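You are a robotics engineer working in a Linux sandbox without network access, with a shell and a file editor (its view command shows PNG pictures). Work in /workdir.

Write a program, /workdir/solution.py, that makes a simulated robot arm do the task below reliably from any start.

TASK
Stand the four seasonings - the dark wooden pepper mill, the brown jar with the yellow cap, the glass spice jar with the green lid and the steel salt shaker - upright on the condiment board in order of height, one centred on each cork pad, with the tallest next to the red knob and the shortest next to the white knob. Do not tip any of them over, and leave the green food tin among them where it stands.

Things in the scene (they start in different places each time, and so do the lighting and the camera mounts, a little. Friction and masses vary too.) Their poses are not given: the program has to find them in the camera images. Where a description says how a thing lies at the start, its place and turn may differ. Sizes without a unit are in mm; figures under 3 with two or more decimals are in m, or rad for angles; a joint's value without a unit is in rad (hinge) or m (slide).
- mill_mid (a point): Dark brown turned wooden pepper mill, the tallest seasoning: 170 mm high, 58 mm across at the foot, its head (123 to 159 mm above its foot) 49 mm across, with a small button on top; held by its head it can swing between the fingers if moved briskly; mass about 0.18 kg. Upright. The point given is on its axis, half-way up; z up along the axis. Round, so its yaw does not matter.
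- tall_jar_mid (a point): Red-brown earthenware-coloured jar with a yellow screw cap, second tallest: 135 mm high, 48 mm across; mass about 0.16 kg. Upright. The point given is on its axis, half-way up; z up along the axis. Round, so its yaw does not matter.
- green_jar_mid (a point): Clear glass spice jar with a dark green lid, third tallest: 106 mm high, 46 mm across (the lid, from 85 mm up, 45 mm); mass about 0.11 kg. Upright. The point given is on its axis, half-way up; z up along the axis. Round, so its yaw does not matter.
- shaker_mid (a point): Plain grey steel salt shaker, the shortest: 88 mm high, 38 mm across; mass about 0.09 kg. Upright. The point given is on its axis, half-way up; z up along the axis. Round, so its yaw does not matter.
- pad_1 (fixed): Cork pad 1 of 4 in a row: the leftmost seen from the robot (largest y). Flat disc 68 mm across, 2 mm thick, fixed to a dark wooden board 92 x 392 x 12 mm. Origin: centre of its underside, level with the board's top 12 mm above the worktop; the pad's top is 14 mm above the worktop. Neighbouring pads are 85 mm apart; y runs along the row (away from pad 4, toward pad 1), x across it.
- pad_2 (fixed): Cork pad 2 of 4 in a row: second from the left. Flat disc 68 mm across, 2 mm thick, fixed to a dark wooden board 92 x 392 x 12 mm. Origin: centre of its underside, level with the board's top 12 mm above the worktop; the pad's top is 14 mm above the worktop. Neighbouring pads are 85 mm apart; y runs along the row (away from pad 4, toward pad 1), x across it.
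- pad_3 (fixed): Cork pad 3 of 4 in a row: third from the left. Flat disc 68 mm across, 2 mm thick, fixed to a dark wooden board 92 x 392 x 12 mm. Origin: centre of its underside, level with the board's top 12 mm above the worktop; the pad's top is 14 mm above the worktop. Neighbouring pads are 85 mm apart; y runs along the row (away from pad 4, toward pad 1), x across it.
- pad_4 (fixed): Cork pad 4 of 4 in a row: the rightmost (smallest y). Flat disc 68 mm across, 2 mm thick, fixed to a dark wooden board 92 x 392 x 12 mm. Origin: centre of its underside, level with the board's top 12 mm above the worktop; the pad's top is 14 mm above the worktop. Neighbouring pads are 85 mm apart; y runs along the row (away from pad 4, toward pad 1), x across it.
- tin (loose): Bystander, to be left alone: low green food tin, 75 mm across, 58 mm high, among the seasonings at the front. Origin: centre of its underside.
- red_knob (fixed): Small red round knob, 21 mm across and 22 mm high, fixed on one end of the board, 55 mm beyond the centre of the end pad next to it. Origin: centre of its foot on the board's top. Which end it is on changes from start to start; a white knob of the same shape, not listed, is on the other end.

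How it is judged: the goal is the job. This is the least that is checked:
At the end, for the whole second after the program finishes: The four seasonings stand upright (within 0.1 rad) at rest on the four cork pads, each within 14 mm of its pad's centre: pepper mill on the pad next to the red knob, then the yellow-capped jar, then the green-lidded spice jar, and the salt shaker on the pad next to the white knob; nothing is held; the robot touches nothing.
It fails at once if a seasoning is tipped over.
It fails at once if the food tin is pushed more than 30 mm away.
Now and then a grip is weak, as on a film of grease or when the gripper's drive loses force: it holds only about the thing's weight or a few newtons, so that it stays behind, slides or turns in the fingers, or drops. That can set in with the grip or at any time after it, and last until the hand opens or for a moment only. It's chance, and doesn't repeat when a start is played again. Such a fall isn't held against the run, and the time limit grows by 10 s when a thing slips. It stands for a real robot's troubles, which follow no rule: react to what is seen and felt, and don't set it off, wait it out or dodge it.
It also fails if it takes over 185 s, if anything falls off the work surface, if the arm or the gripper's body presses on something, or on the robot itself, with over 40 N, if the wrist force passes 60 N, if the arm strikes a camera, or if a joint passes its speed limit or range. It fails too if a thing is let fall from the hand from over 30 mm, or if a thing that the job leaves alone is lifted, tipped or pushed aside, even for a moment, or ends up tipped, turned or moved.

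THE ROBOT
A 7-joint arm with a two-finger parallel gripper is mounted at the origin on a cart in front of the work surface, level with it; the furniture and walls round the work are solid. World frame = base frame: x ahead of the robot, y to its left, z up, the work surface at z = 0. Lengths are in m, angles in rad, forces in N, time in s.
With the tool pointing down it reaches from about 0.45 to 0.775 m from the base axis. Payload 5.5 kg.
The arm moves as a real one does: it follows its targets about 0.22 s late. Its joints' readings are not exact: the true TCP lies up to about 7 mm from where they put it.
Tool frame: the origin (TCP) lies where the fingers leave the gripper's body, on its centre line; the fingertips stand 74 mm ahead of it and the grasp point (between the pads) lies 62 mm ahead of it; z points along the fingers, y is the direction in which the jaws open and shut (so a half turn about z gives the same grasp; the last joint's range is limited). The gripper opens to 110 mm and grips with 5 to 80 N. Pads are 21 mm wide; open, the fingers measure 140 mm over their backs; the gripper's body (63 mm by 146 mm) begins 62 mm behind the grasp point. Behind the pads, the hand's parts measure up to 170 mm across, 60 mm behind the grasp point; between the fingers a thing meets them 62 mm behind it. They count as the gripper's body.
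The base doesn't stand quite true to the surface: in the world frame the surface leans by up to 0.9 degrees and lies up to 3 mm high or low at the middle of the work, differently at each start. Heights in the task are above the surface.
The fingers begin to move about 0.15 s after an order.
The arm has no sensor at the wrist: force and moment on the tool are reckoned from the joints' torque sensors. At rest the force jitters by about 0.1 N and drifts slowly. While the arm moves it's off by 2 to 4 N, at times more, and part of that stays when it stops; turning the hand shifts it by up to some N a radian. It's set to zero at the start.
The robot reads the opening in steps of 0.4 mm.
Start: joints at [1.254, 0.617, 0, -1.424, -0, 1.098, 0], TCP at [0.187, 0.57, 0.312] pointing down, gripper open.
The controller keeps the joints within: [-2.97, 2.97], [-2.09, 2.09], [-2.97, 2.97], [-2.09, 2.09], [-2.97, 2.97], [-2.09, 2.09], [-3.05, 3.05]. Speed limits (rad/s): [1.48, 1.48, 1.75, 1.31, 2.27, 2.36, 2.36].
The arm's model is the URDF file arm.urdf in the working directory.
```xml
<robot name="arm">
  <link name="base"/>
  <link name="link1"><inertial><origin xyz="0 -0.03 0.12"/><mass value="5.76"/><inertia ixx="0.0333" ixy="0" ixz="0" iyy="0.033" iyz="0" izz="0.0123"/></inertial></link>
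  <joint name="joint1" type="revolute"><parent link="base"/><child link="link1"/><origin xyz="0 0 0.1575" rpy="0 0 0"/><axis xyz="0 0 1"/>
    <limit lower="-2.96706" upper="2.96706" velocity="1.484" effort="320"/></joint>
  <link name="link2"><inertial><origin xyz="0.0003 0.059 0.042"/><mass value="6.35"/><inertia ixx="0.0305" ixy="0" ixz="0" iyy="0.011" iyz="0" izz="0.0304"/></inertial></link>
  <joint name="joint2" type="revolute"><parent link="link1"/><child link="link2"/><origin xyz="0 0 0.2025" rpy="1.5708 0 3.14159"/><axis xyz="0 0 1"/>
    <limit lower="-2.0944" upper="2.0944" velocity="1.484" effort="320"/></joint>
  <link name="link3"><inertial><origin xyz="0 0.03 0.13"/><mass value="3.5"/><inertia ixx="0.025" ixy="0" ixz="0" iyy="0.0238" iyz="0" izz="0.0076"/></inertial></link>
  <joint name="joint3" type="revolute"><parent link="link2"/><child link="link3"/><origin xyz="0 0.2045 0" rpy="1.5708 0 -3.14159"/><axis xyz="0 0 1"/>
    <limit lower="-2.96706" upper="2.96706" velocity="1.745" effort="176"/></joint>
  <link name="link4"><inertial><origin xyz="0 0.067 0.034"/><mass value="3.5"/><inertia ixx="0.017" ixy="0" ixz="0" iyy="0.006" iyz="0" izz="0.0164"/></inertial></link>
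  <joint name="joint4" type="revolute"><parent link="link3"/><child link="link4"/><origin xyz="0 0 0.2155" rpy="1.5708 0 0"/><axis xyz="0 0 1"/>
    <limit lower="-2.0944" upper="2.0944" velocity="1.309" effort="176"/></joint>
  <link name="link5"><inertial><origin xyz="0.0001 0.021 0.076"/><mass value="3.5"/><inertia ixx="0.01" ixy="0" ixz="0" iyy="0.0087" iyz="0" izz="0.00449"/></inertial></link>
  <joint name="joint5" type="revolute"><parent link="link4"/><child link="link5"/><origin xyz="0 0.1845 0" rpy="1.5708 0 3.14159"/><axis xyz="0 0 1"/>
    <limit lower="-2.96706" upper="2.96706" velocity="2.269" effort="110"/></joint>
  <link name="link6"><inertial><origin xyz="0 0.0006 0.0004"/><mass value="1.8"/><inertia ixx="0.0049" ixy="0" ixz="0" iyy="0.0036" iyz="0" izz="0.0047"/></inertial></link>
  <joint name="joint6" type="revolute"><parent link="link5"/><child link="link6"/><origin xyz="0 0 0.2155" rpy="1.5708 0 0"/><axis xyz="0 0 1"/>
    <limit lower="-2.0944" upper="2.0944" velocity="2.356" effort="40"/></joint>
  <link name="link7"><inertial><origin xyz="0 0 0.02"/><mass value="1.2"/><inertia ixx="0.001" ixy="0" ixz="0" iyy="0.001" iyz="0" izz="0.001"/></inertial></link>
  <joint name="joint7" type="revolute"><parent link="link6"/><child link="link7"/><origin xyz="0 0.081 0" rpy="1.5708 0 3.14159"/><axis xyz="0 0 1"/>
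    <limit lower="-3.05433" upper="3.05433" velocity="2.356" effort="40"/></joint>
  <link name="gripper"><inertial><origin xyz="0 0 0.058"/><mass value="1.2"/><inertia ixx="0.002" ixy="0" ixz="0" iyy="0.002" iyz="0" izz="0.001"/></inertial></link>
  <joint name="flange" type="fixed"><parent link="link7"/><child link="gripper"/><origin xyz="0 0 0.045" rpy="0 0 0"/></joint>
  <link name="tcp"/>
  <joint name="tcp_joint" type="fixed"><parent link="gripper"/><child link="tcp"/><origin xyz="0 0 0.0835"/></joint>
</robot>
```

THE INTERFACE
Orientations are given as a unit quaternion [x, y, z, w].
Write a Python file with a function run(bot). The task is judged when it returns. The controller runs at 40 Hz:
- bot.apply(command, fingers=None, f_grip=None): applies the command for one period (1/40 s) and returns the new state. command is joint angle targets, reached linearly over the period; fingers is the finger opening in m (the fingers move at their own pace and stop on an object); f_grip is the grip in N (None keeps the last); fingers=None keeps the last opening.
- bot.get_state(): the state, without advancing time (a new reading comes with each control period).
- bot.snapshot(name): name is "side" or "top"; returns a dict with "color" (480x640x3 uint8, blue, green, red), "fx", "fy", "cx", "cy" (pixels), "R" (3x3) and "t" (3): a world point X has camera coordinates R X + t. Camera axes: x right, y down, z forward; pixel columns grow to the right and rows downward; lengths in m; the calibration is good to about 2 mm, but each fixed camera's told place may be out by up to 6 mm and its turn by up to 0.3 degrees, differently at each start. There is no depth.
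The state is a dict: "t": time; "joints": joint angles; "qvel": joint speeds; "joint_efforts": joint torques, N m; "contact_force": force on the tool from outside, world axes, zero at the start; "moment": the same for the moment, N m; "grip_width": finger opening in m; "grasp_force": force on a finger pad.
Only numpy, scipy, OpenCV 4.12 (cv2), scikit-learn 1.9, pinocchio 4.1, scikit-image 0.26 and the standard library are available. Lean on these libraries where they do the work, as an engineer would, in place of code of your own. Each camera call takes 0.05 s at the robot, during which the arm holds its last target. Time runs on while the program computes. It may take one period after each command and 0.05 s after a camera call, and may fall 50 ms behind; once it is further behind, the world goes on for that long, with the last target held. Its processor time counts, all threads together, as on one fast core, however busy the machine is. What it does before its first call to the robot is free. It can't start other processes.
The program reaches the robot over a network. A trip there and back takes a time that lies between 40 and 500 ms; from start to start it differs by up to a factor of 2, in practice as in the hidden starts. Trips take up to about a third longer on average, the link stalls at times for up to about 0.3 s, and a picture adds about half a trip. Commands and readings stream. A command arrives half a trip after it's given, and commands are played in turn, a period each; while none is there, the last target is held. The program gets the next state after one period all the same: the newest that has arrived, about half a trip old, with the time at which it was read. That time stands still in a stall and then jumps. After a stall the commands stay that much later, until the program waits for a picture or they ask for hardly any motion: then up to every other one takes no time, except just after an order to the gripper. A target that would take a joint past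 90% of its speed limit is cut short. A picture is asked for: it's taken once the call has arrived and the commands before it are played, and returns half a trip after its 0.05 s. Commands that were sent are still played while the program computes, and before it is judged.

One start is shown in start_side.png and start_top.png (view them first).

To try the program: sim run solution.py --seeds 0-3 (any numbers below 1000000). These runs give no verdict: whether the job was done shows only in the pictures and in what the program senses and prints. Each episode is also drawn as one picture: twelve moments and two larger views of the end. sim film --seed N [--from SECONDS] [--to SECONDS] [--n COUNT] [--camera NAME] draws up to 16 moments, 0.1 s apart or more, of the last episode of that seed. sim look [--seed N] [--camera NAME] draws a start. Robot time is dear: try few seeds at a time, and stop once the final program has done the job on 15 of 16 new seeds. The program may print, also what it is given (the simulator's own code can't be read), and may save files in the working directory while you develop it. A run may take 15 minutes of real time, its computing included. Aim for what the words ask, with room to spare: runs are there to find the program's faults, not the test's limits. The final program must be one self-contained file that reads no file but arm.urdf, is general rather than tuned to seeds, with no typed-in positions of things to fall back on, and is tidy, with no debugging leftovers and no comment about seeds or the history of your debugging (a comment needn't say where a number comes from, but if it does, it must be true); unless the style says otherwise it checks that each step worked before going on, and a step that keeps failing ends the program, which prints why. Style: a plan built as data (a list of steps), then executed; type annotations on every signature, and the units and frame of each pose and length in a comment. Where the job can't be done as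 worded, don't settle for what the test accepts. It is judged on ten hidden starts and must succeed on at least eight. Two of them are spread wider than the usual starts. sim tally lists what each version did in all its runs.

View /workdir/start_side.png

View /workdir/start_top.png

```bash
cd /workdir; ls -la; sim --help; nproc; python -V
```

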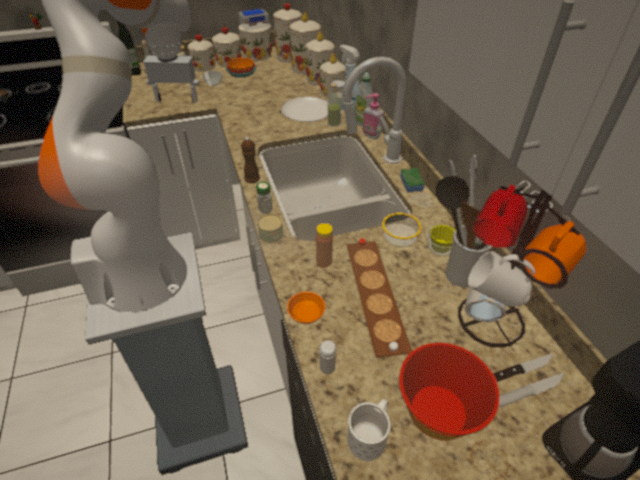

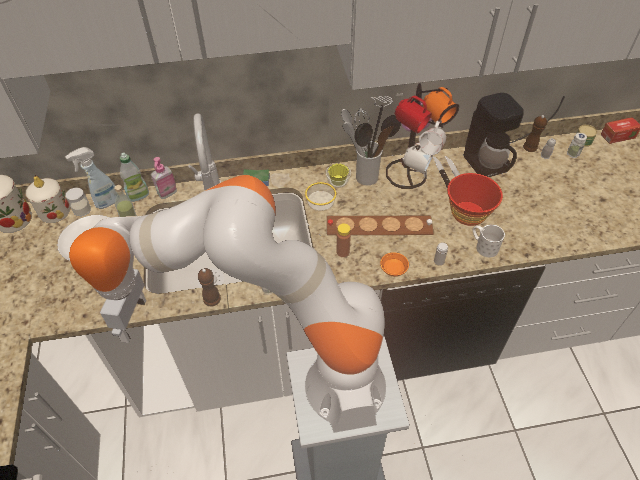

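```text
total 1004
drwxr-xr-x  3 agent agent   4096 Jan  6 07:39 .
drwxr-xr-x 23 root  root    4096 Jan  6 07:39 ..
-rw-r--r--  1 agent agent   3287 Jan  1  1970 arm.urdf
drwxr-xr-x  2 agent agent   4096 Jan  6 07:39 pics
-rw-r--r--  1 agent agent 531173 Jan  1  1970 start_side.png
-rw-r--r--  1 agent agent 478225 Jan  1  1970 start_top.png
usage: sim [-h] {run,look,film,tally} ...

positional arguments:
  {run,look,film,tally}

options:
  -h, --help            show this help message and exit
4
Python 3.13.15
```

```bash
cd /workdir; sim run --help; sim look --help; sim film --help; sim tally; for s in 0 1 2; do sim look --seed $s; done; ls pics
```

```text
usage: sim run [-h] [--seeds SEEDS] [--film] program

positional arguments:
  program

options:
  -h, --help     show this help message and exit
  --seeds SEEDS
  --film
usage: sim look [-h] [--seed SEED] [--camera CAMERA]

options:
  -h, --help       show this help message and exit
  --seed SEED
  --camera CAMERA
usage: sim film [-h] [--seed SEED] [--from START] [--to STOP] [--n N]
                [--camera CAMERA]

options:
  -h, --help       show this help message and exit
  --seed SEED
  --from START
  --to STOP
  --n N
  --camera CAMERA
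no runs yet
picture: /workdir/pics/look_1.png
picture: /workdir/pics/look_2.png
picture: /workdir/pics/look_3.png
look_1.png
look_2.png
look_3.png
```

View /workdir/pics/look_1.png

View /workdir/pics/look_2.png

View /workdir/pics/look_3.png

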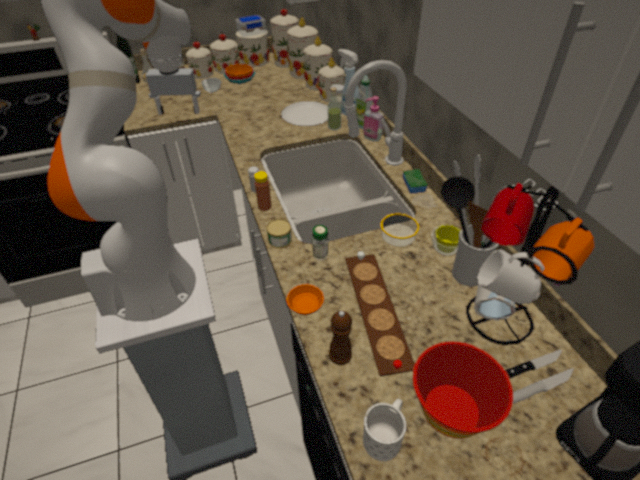

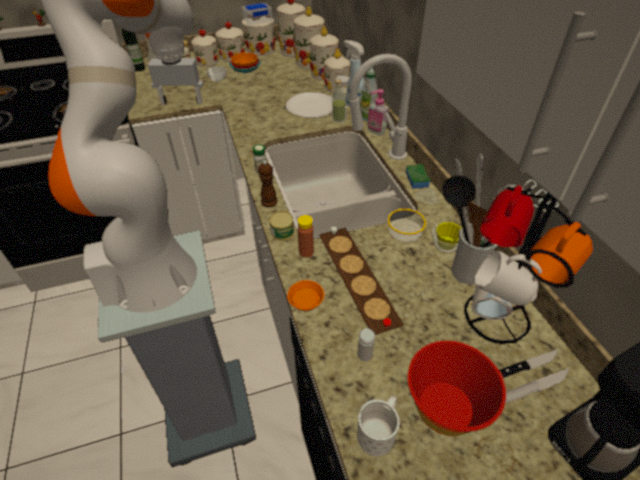

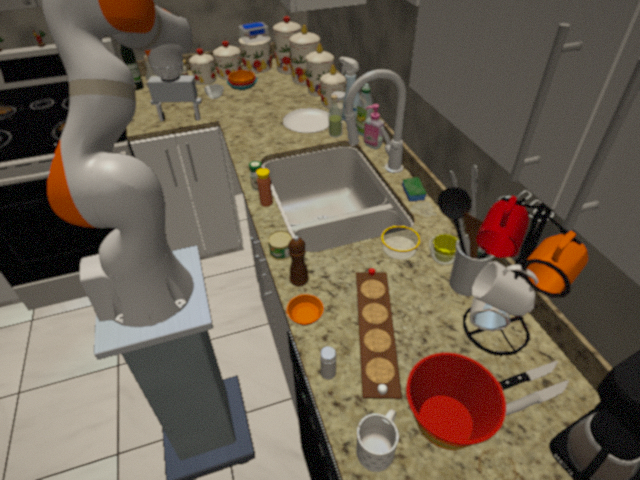

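```bash
cd /workdir; mkdir -p data; cat > probe.py <<'E'
import numpy as np, pickle, time, os
def run(bot):
    s=bot.get_state(); print(s)
    out={'s':s}
    for n in ('side','top'):
        d=bot.snapshot(n); out[n]=d
        print(n,{k:v for k,v in d.items() if k!='color'}, 'C',-np.array(d['R']).T@d['t'], bot.get_state()['t'])
    pickle.dump(out,open('data/probe0.pkl','wb'))
E
sim run probe.py --seeds 0; ls data pics; sim tally
```

```text
seed 0: ran (1.62 s)
  peaks (forces smoothed over 0.04 s; joint_speed as a share of its limit): {'wrist_N': 0.04, 'joint_speed': 0.0}
  printed:
    {'t': 0.0, 'joints': array([ 1.25398934e+00,  6.17294291e-01,  2.03183986e-05, -1.42439559e+00,
           -7.75701472e-08,  1.09827201e+00,  2.00132861e-05]), 'qvel': array([-6.52542077e-04, -3.67088899e-04, -6.06922891e-04, -2.16283387e-04,
            4.57160603e-04,  6.63737593e-04,  7.62558455e-05]), 'joint_efforts': array([-2.18867765e-01, -6.06658778e+01, -6.13460403e-01,  2.44500422e+01,
           -6.37417951e-01,  5.95421208e-02,  2.93648982e-02]), 'contact_force': array([0., 0., 0.]), 'moment': array([-0.00248499, -0.00160738, -0.00373782]), 'grasp_force': 0.0, 'grip_width': 0.110484}
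    side {'fx': 446.87715132719933, 'fy': 446.87715132719933, 'cx': 320.0594231524406, 'cy': 230.34204118424145, 'R': array([[ 0.94338092, -0.33100151, -0.02168972],
           [-0.2353524 , -0.62182721, -0.74695393],
           [ 0.23375562,  0.70976681, -0.66452192]]), 't': array([-0.47213057,  0.16136661,  1.26570891])} C [ 0.18751041 -0.95429196  0.95138437] 0.1167
    top {'fx': 568.7163489481487, 'fy': 568.7163489481487, 'cx': 325.39733138987043, 'cy': 241.4839258635268, 'R': array([[-0.16636914, -0.98605476, -0.00416098],
           [-0.77233512,  0.13293108, -0.62115038],
           [ 0.61304141, -0.10012658, -0.78368035]]), 't': array([0.0822577 , 0.44681379, 1.6958488 ])} C [-0.68085042  0.1915147   1.60688421] 0.2667
1 run
data:
probe0.pkl

pics:
look_1.png
look_2.png
look_3.png
version 1, probe.py: 1 runs, on seeds 0; peak wrist force 0 N, highest fall 0 mm, largest shift of a thing to be left alone 0 mm
The program as it stands hasn't run.
```

```bash
cd /workdir; cat > util.py <<'E'
import numpy as np, cv2, pickle
def K(d): return np.array([[d['fx'],0,d['cx']],[0,d['fy'],d['cy']],[0,0,1]])
def proj(d,X):
    c=np.asarray(X)@np.array(d['R']).T+d['t']; return np.stack([d['fx']*c[...,0]/c[...,2]+d['cx'],d['fy']*c[...,1]/c[...,2]+d['cy']],-1)
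def ray(d,uv):
    R=np.array(d['R']); return -R.T@d['t'], R.T@np.linalg.inv(K(d))@[uv[0],uv[1],1]
def onz(d,uv,z):
    C,v=ray(d,uv); return C+v*(z-C[2])/v[2]
def tri(a,ua,b,ub):
    C1,v1=ray(a,ua);C2,v2=ray(b,ub); s=np.linalg.lstsq(np.c_[v1,-v2],C2-C1,rcond=None)[0]; p,q=C1+s[0]*v1,C2+s[1]*v2
    return ((p+q)/2).round(3), round(np.linalg.norm(p-q),3)
E
python - <<'E'
from util import *
o=pickle.load(open('data/probe0.pkl','rb'))
a=cv2.resize(o['side']['color'][130:430,200:500],None,fx=4,fy=4,interpolation=cv2.INTER_CUBIC)
cv2.imwrite('pics/a.png',a)
cv2.imwrite('pics/b.png',cv2.resize(o['top']['color'],None,fx=2,fy=2,interpolation=cv2.INTER_CUBIC))
cv2.imwrite('pics/c.png',cv2.resize(o['side']['color'],None,fx=2,fy=2,interpolation=cv2.INTER_CUBIC))
E
```

View /workdir/pics/a.png

View /workdir/pics/b.png

View /workdir/pics/c.png

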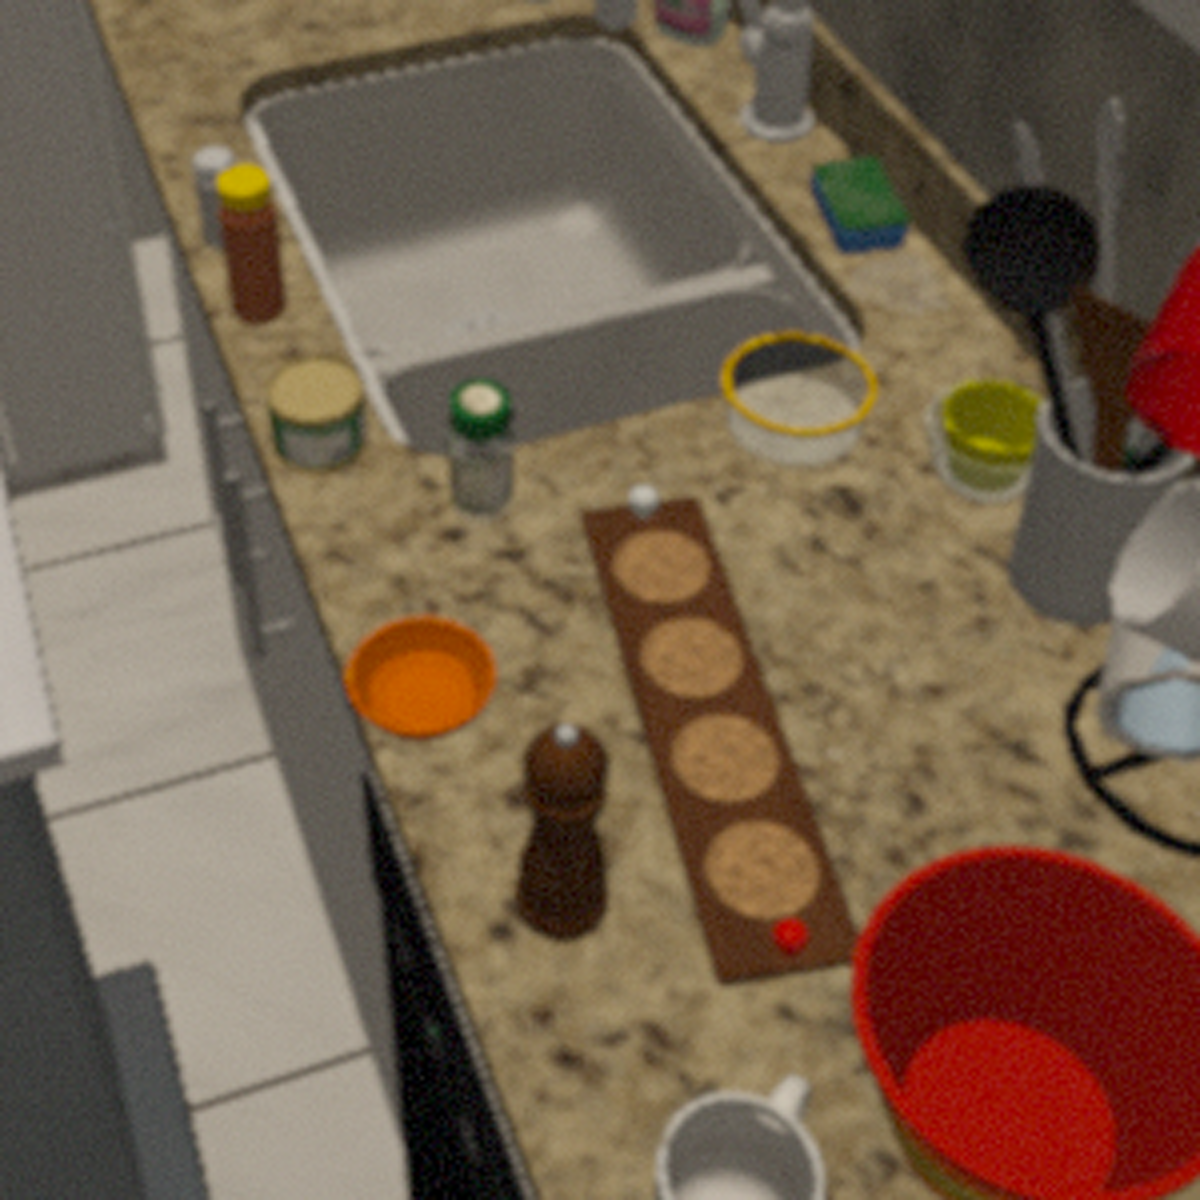

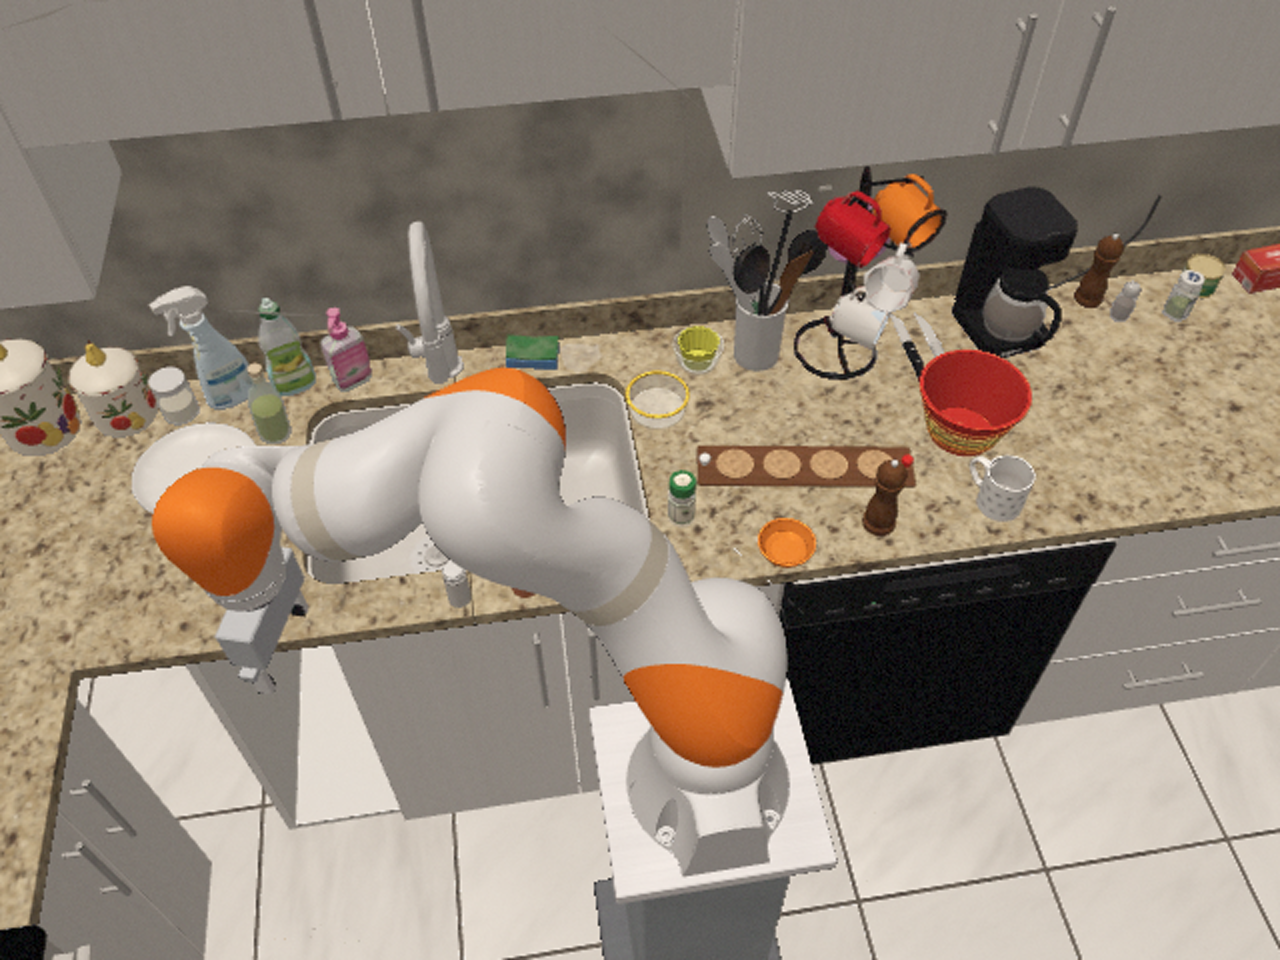

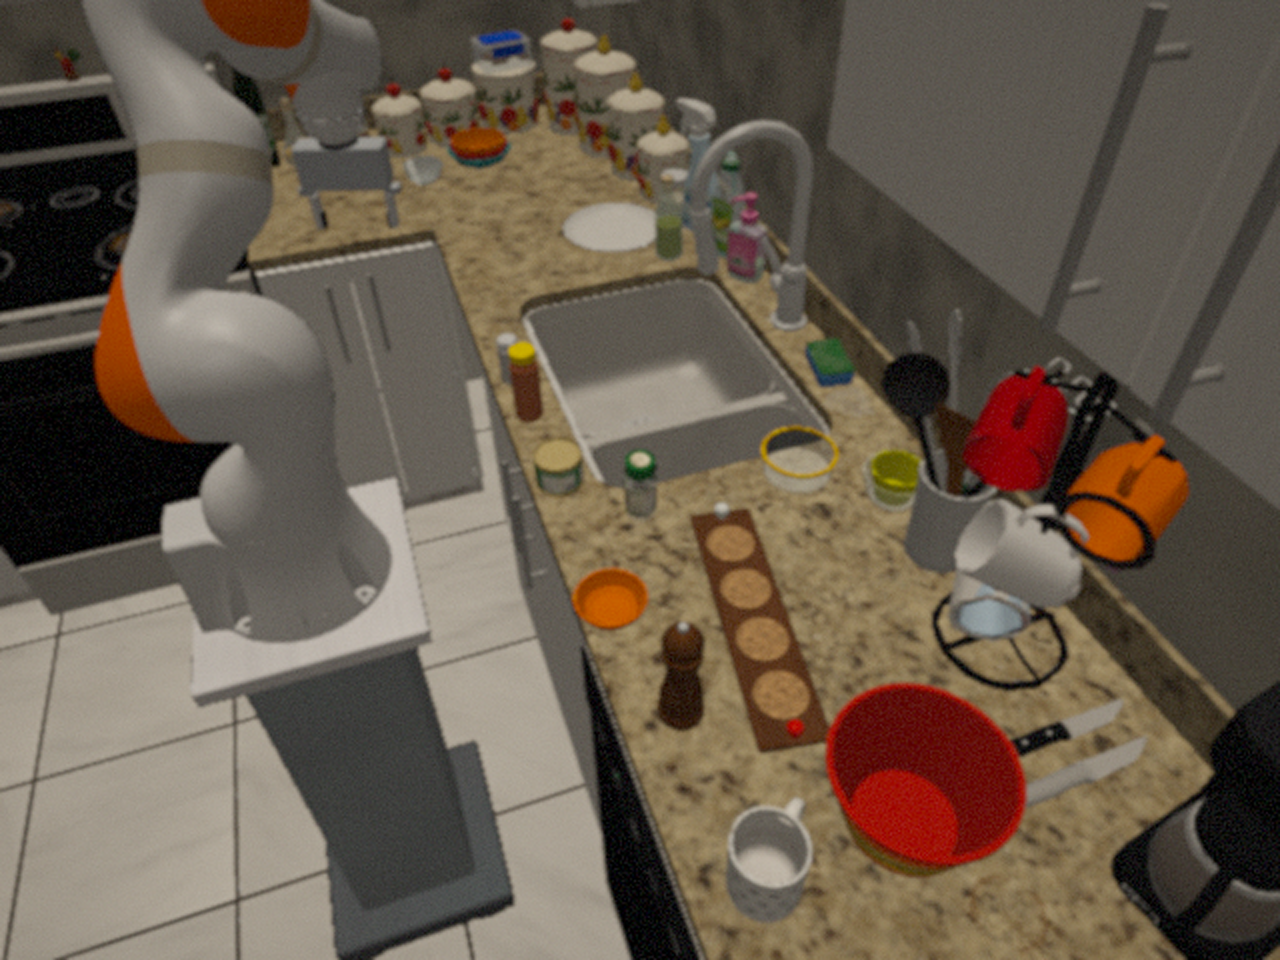

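```bash
cd /workdir; python - <<'E'
from util import *
o=pickle.load(open('data/probe0.pkl','rb'));S,T=o['side'],o['top']
h=lambda p:(p[0]/2-.25,p[1]/2-.25)
for n,a,b in [('cab corner',(828,148),(733,176)),('handle',(1095,285),(993,127)),('handle top',(1157,10),(1031,18)),('white knob',(722,511),(705,458)),('red',(795,728),(908,461)),('mill top',(683,628),(895,462)),('green',(640,460),(682,480)),('shaker',(506,340),(454,570)),('tap top',(760,125),(417,226)),('orange bowl',(611,592),(787,541)),('red bowl',(925,775),(975,390)),('mug',(769,842),(1010,473)),('white mug',(985,535),(845,310)),('ladle',(915,385),(752,268)),('yellow bowl',(799,451),(657,393)),('finger',(394,224),(300,613)),('finger2',(320,226),(266,690))]:
    print(n,tri(S,h(a),T,h(b)))
print('jar',onz(S,h((522,350)),.135),'tin',onz(S,h((558,456)),.058))
for p in [(80,672),(560,608),(1100,530),(310,580),(650,520),(630,380)]: print(p,onz(T,h(p),0).round(3))
for p in [(0,305),(95,297),(0,100)]: print(p,onz(T,h(p),0.46).round(3))
E
```

```text
cab corner (array([ 0.669, -0.154,  0.575]), np.float64(0.008))
handle (array([ 0.662, -0.539,  0.622]), np.float64(0.001))
handle top (array([ 0.637, -0.538,  0.803]), np.float64(0.004))
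white knob (array([ 0.588, -0.115,  0.032]), np.float64(0.006))
red (array([ 0.525, -0.472,  0.031]), np.float64(0.0))
mill top (array([ 0.417, -0.392,  0.171]), np.float64(0.004))
green (array([ 0.485, -0.052,  0.111]), np.float64(0.004))
shaker (array([0.378, 0.338, 0.095]), np.float64(0.004))
tap top (array([0.832, 0.326, 0.41 ]), np.float64(0.023))
orange bowl (array([ 0.384, -0.213,  0.041]), np.float64(0.002))
red bowl (array([ 0.596, -0.606,  0.113]), np.float64(0.006))
mug (array([ 0.421, -0.609,  0.094]), np.float64(0.0))
white mug (array([ 0.781, -0.405,  0.183]), np.float64(0.017))
ladle (array([ 0.786, -0.229,  0.288]), np.float64(0.008))
yellow bowl (array([ 0.742, -0.054,  0.051]), np.float64(0.007))
finger (array([0.244, 0.544, 0.238]), np.float64(0.001))
finger2 (array([0.124, 0.584, 0.24 ]), np.float64(0.006))
jar [0.38535951 0.23866297 0.135     ] tin [0.38828155 0.05553531 0.058     ]
(80, 672) [0.352 0.949 0.   ]
(560, 608) [ 0.342  0.179 -0.   ]
(1100, 530) [ 0.342 -0.767  0.   ]
(310, 580) [0.469 0.59  0.   ]
(650, 520) [0.496 0.002 0.   ]
(630, 380) [ 0.836 -0.016  0.   ]
(0, 305) [0.71  0.936 0.46 ]
(95, 297) [0.704 0.799 0.46 ]
(0, 100) [1.262 1.033 0.46 ]
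```

```bash
cd /workdir; cat > probe.py <<'E'
import numpy as np, pickle, time, os, glob
import pinocchio as pin
M=pin.buildModelFromUrdf('arm.urdf'); D=M.createData(); F=M.getFrameId('tcp')
def fk(q):
    pin.framesForwardKinematics(M,D,q); return D.oMf[F].copy()
def ik(p,yaw,q):
    c,s=np.cos(yaw),np.sin(yaw); R=np.array([[-s,c,0],[c,s,0],[0,0,-1.]]); q=q.copy(); fr=[0,1,3,4,5,6]
    for _ in range(50):
        T=fk(q); e=np.r_[p-T.translation,pin.log3(R@T.rotation.T)]
        if abs(e).max()<1e-6: break
        J=pin.computeFrameJacobian(M,D,q,F,pin.LOCAL_WORLD_ALIGNED)[:,fr]
        d=np.linalg.solve(J,e); q[fr]+=d*min(1,.3/abs(d).max())
    return q
def run(bot):
    s=bot.get_state(); q=np.array(s['joints']); out=[]; log=[]
    def snap():
        out.append(dict(s=bot.get_state(),q=q.copy(),side=bot.snapshot('side'),top=bot.snapshot('top')))
    def go(az,r,z,q7,f=None):
        nonlocal q
        az=np.radians(az); g=q.copy(); g[0]=az; g[6]=0
        g=ik(np.array([r*np.cos(az),r*np.sin(az),z]),az-np.pi/2,g); g[6]=np.radians(q7)
        n=int(40*max(.5,(abs(g-q)/np.array([.9,.9,.9,.9,1.5,1.5,1.6])).max()*1.6))
        for i in range(1,n+25):
            u=min(i/n,1); c=q+(g-q)*(.5-.5*np.cos(np.pi*u)); st=bot.apply(c,fingers=f); log.append((c,st))
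        q=g; snap()
    snap()
    first=not glob.glob('data/s*.pkl')
    go(45,.5,.31,45); go(15,.5,.31,15); go(-20,.5,.31,70); go(-55,.52,.31,35)
    if first:
        for a in (-10,-55,-100): go(-55,.52,.31,a)
        go(-55,.52,.31,35,0.04); go(-55,.52,.31,35,0.0)
    name='data/s%d.pkl'%int(time.time()*1000); print(name, out[0]['side']['t'])
    pickle.dump((out,log),open(name,'wb'))
E
sim run probe.py --seeds 0; ls data pics
```

```text
seed 0: ran (19.07 s)
  peaks (forces smoothed over 0.04 s; joint_speed as a share of its limit): {'wrist_N': 3.25, 'joint_speed': 0.65}
  printed:
    data/s1799221345674.pkl [-0.47213057  0.16136661  1.26570891]
seed 0 drawn, picture: /workdir/pics/film_2_0.png
1 run
data:
probe0.pkl
s1799221345674.pkl

pics:
a.png
b.png
c.png
film_2_0.png
look_1.png
look_2.png
look_3.png
```

```bash
cd /workdir; mv data/s17*.pkl data/s0.pkl; python - <<'E'
from util import *
from probe import *
out,log=pickle.load(open('data/s0.pkl','rb'))
cv2.imwrite('pics/a.png',np.vstack([np.hstack([o[c]['color'] for o in out[1:5]]) for c in ('side','top')])[:,:])
rows=[]
for c in ('side','top'):
  row=[]
  for o in out:
    T=fk(o['s']['joints']); u=proj(o[c],T.translation); z=(np.array(o[c]['R'])@T.translation+o[c]['t'])[2]; k=o[c]['fx']/z
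    sc=1500/k
    A=np.array([[sc,0,200-sc*u[0]],[0,sc,200-sc*u[1]]])
    im=cv2.warpAffine(o[c]['color'],A,(400,400),flags=cv2.INTER_CUBIC)
    w=o['s']['grip_width']/2
    for p in [(0,0,0),(0,w,.074),(0,-w,.074)]+[(a*.0315,b*.073,0) for a in (-1,1) for b in (-1,1)]:
        v=A@np.r_[proj(o[c],T.act(np.array(p,float))),1]; cv2.circle(im,tuple(v.round().astype(int)),2,(0,0,255),-1)
    row.append(im)
  rows.append(np.vstack([np.hstack(row[:5]),np.hstack(row[5:])]))
cv2.imwrite('pics/b.png',rows[0]);cv2.imwrite('pics/c.png',rows[1])
for o in out: print(o['s']['t'],(o['s']['joints']-o['q']).round(4),o['s']['contact_force'].round(2),o['s']['grasp_force'],o['s']['grip_width'])
E
```

View /workdir/pics/a.png

View /workdir/pics/b.png

View /workdir/pics/c.png

View /workdir/pics/film_2_0.png

```text
0.0 [0. 0. 0. 0. 0. 0. 0.] [0. 0. 0.] 0.0 0.110484
1.7083 [ 0.0017  0.0007 -0.      0.0012 -0.      0.0005 -0.003 ] [ 2.79 -1.58 -1.09] 0.0 0.110484
3.5583 [ 0.0013 -0.     -0.     -0.     -0.      0.      0.0014] [ 0.77 -1.27 -0.38] 0.0 0.110484
5.55 [ 0.0013  0.     -0.     -0.      0.      0.     -0.0021] [-0.16 -7.33 -0.67] 0.0 0.110484
7.5583 [ 0.0013 -0.0001 -0.     -0.0001 -0.     -0.      0.0014] [ 1.47 -7.39 -0.92] 0.0 0.110484
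9.275 [-0.      0.     -0.     -0.      0.      0.      0.0029] [ 1.91 -6.31  0.35] 0.0 0.110484
11.0167 [ 0.     -0.      0.      0.     -0.      0.      0.0028] [ 3.81 -1.98 -0.54] 0.0 0.110484
12.725 [ 0.      0.     -0.     -0.     -0.      0.      0.0029] [ 3.06  1.14 -0.68] 0.0 0.110484
15.9917 [-0.      0.      0.      0.      0.      0.     -0.0012] [ 0.72 -6.06 -1.2 ] 0.0 0.040175999999999996
17.425 [-0. -0. -0. -0. -0. -0. -0.] [ 0.74 -6.16 -1.16] 0.0 0.000372
```

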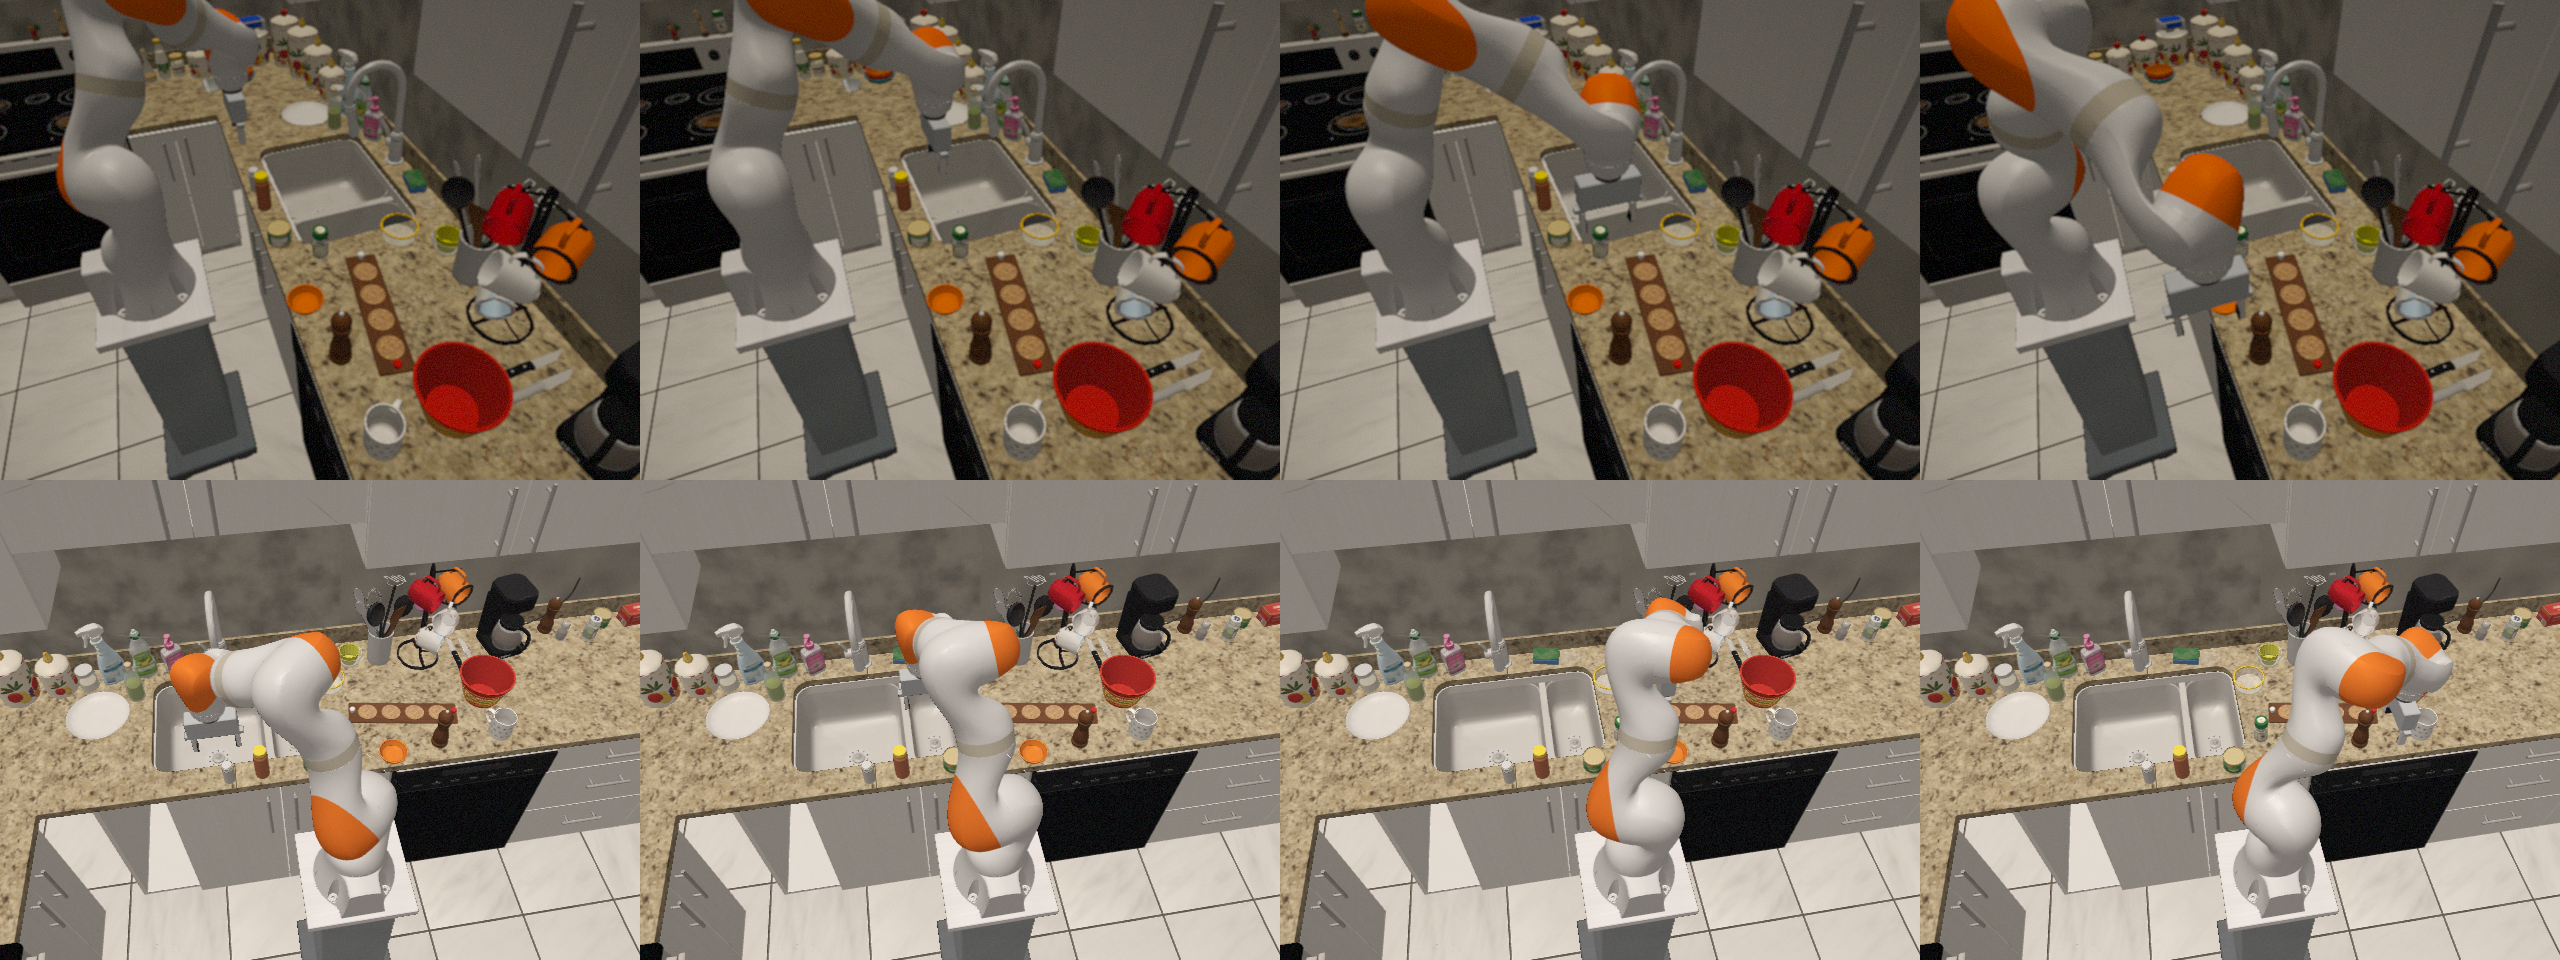

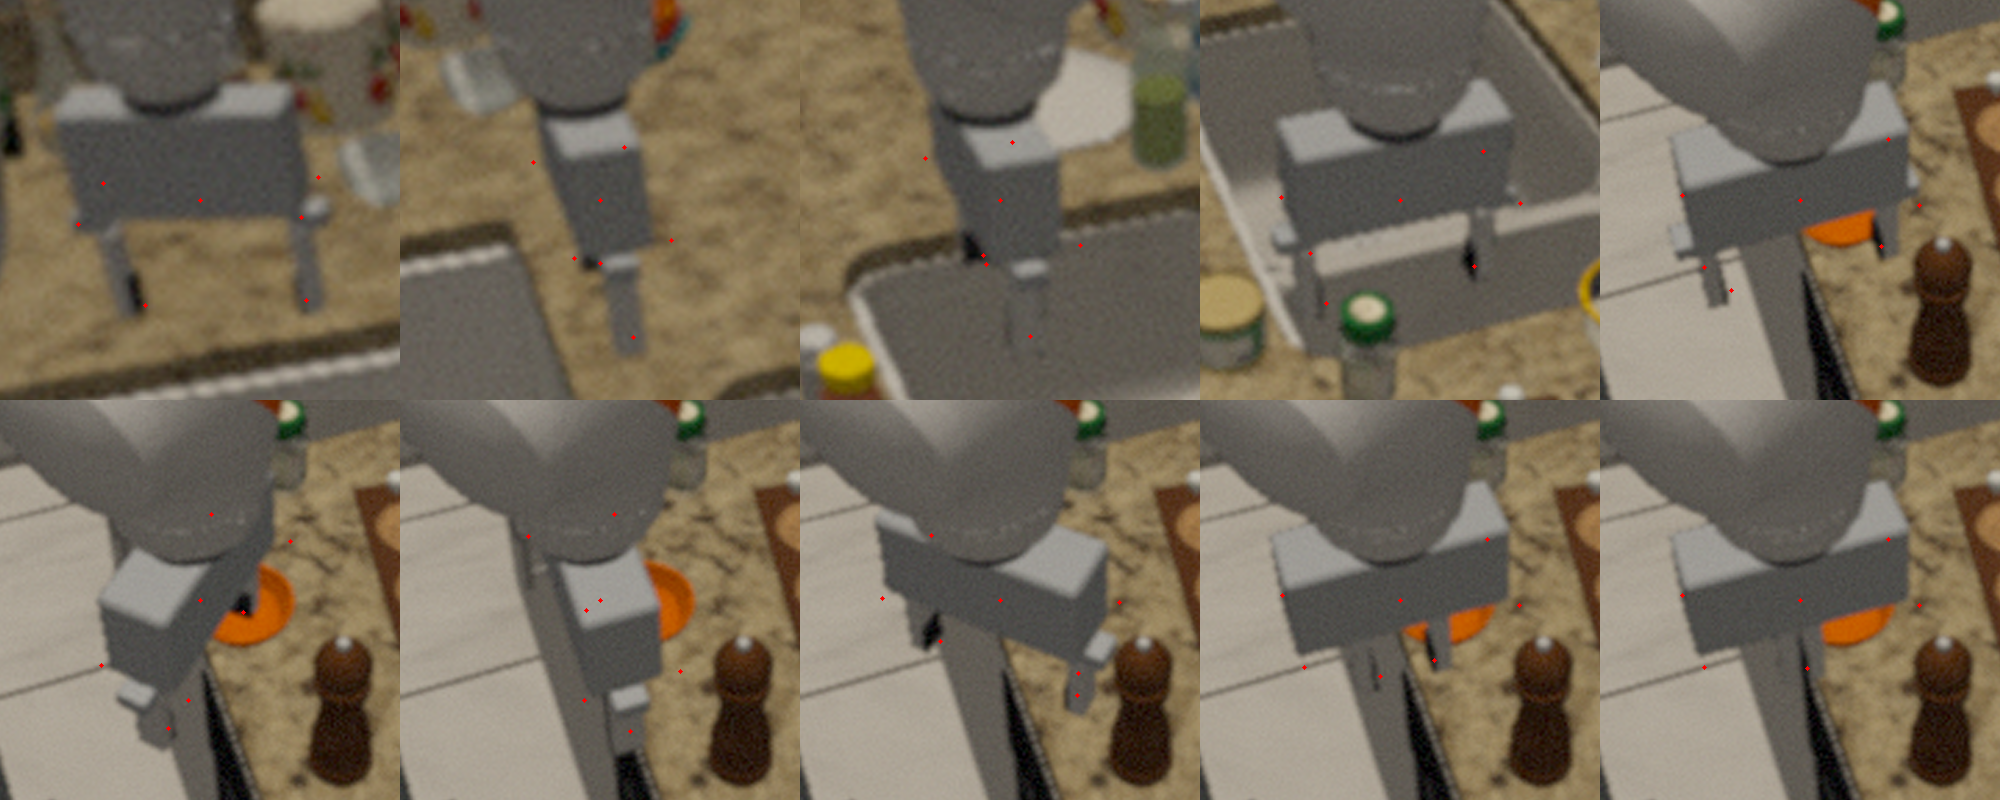

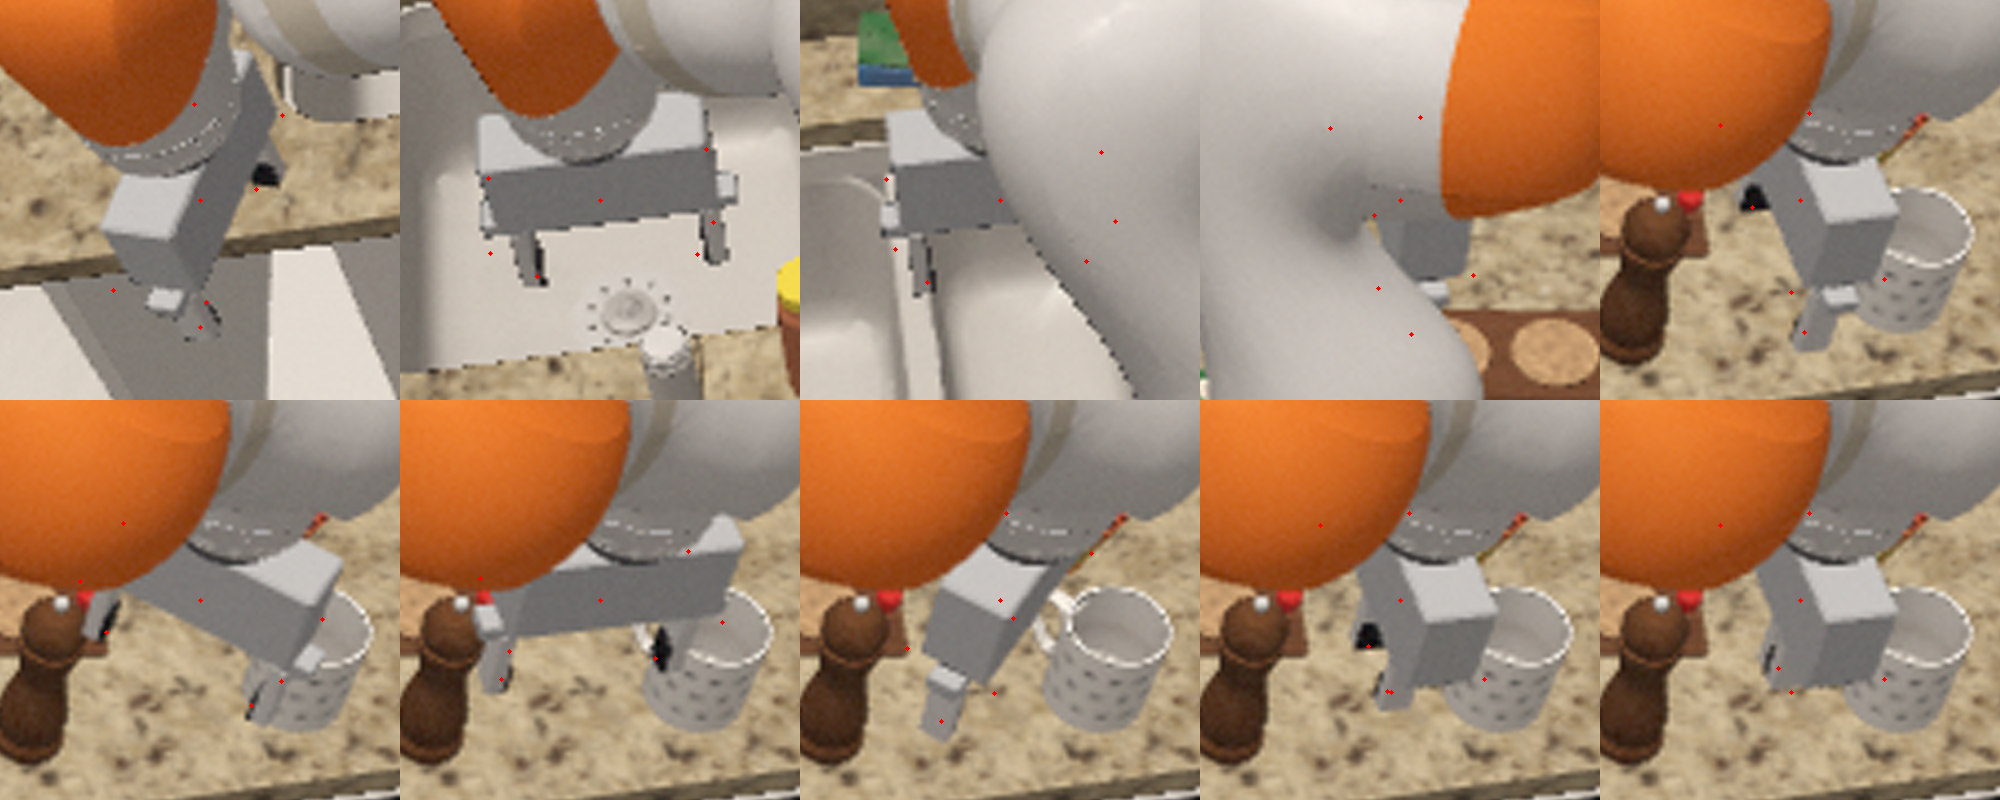

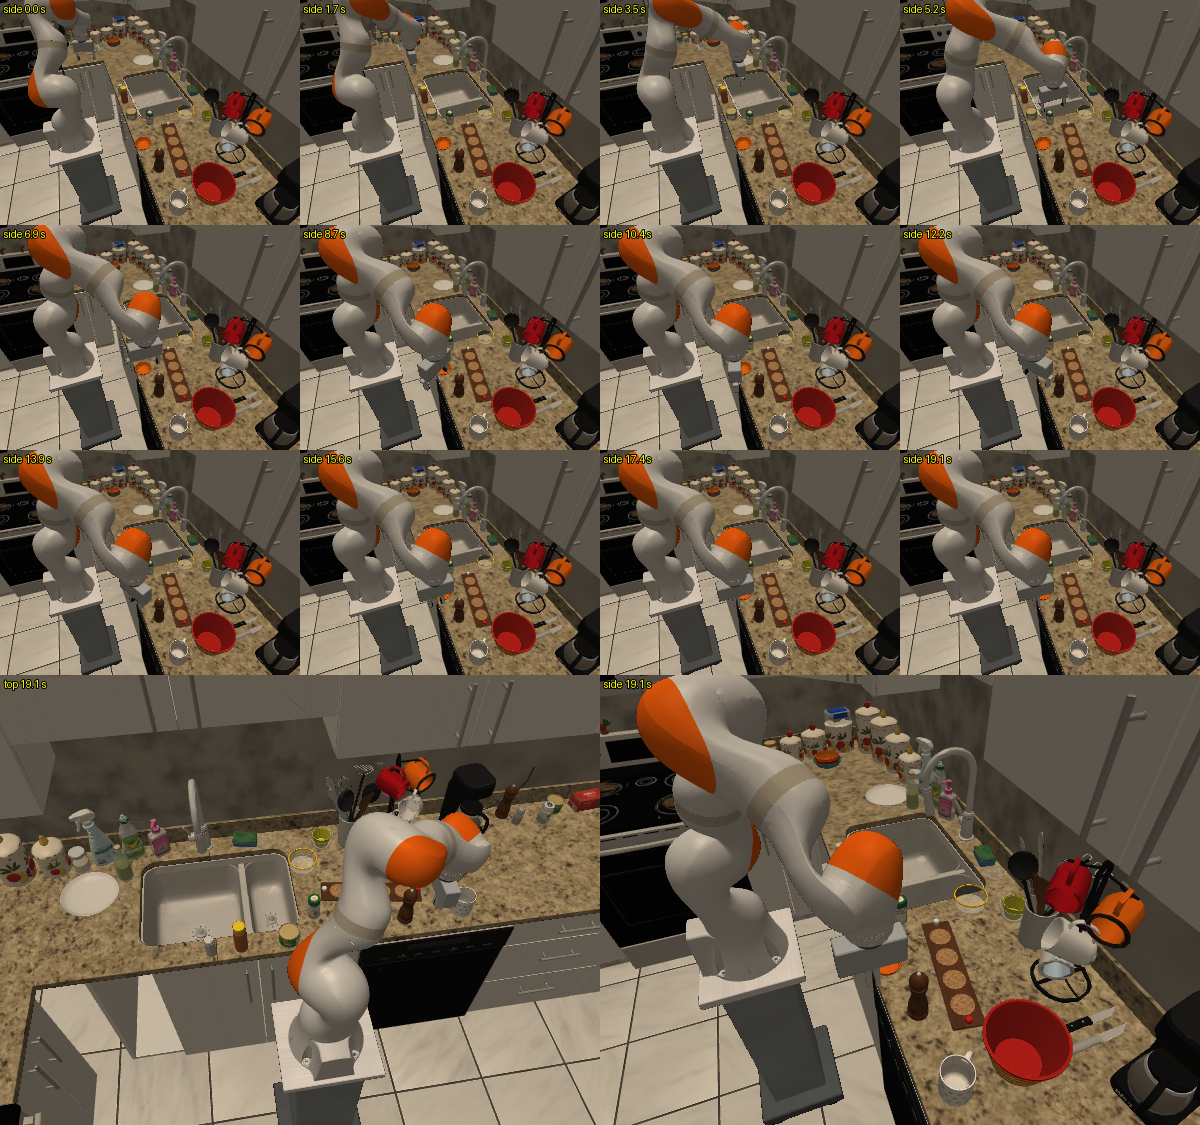

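```bash
cd /workdir; python - <<'E'
s=open('probe.py').read()
s=s.replace("go(45,.5,.31,45); go(15,.5,.31,15); go(-20,.5,.31,70); go(-55,.52,.31,35)","go(40,.55,.29,-10); go(5,.5,.29,60); go(-25,.54,.29,45); go(-55,.6,.29,-20)").replace("n+25","n+35").replace("data/s%d","data/t%d")
open('probe.py','w').write(s)
E
sim run probe.py --seeds 1-7 | grep -v drawn
```

```text
seed 1: ran (10.26 s)
  peaks (forces smoothed over 0.04 s; joint_speed as a share of its limit): {'wrist_N': 2.97, 'joint_speed': 0.62}
  printed:
    data/t1799221412444.pkl [-0.48045086  0.13693335  1.28457377]
seed 2: ran (10.32 s)
  peaks (forces smoothed over 0.04 s; joint_speed as a share of its limit): {'wrist_N': 3.0, 'joint_speed': 0.64}
  printed:
    data/t1799221413073.pkl [-0.48577555  0.18201525  1.27170373]
seed 3: ran (10.12 s)
  peaks (forces smoothed over 0.04 s; joint_speed as a share of its limit): {'wrist_N': 3.13, 'joint_speed': 0.63}
  printed:
    data/t1799221412413.pkl [-0.48789875  0.1322846   1.26666143]
seed 4: ran (10.12 s)
  peaks (forces smoothed over 0.04 s; joint_speed as a share of its limit): {'wrist_N': 3.01, 'joint_speed': 0.64}
  printed:
    data/t1799221414426.pkl [-0.49556823  0.15441127  1.27616857]
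seed 5: ran (10.29 s)
  peaks (forces smoothed over 0.04 s; joint_speed as a share of its limit): {'wrist_N': 2.9, 'joint_speed': 0.64}
  printed:
    data/t1799221423154.pkl [-0.46963512  0.16080898  1.27813368]
seed 6: ran (10.25 s)
  peaks (forces smoothed over 0.04 s; joint_speed as a share of its limit): {'wrist_N': 4.53, 'joint_speed': 0.64}
  printed:
    data/t1799221423822.pkl [-0.47871549  0.16510078  1.2905781 ]
seed 7: ran (10.25 s)
  peaks (forces smoothed over 0.04 s; joint_speed as a share of its limit): {'wrist_N': 3.0, 'joint_speed': 0.63}
  printed:
    data/t1799221424044.pkl [-0.47889485  0.14031887  1.27191447]
7 run
```

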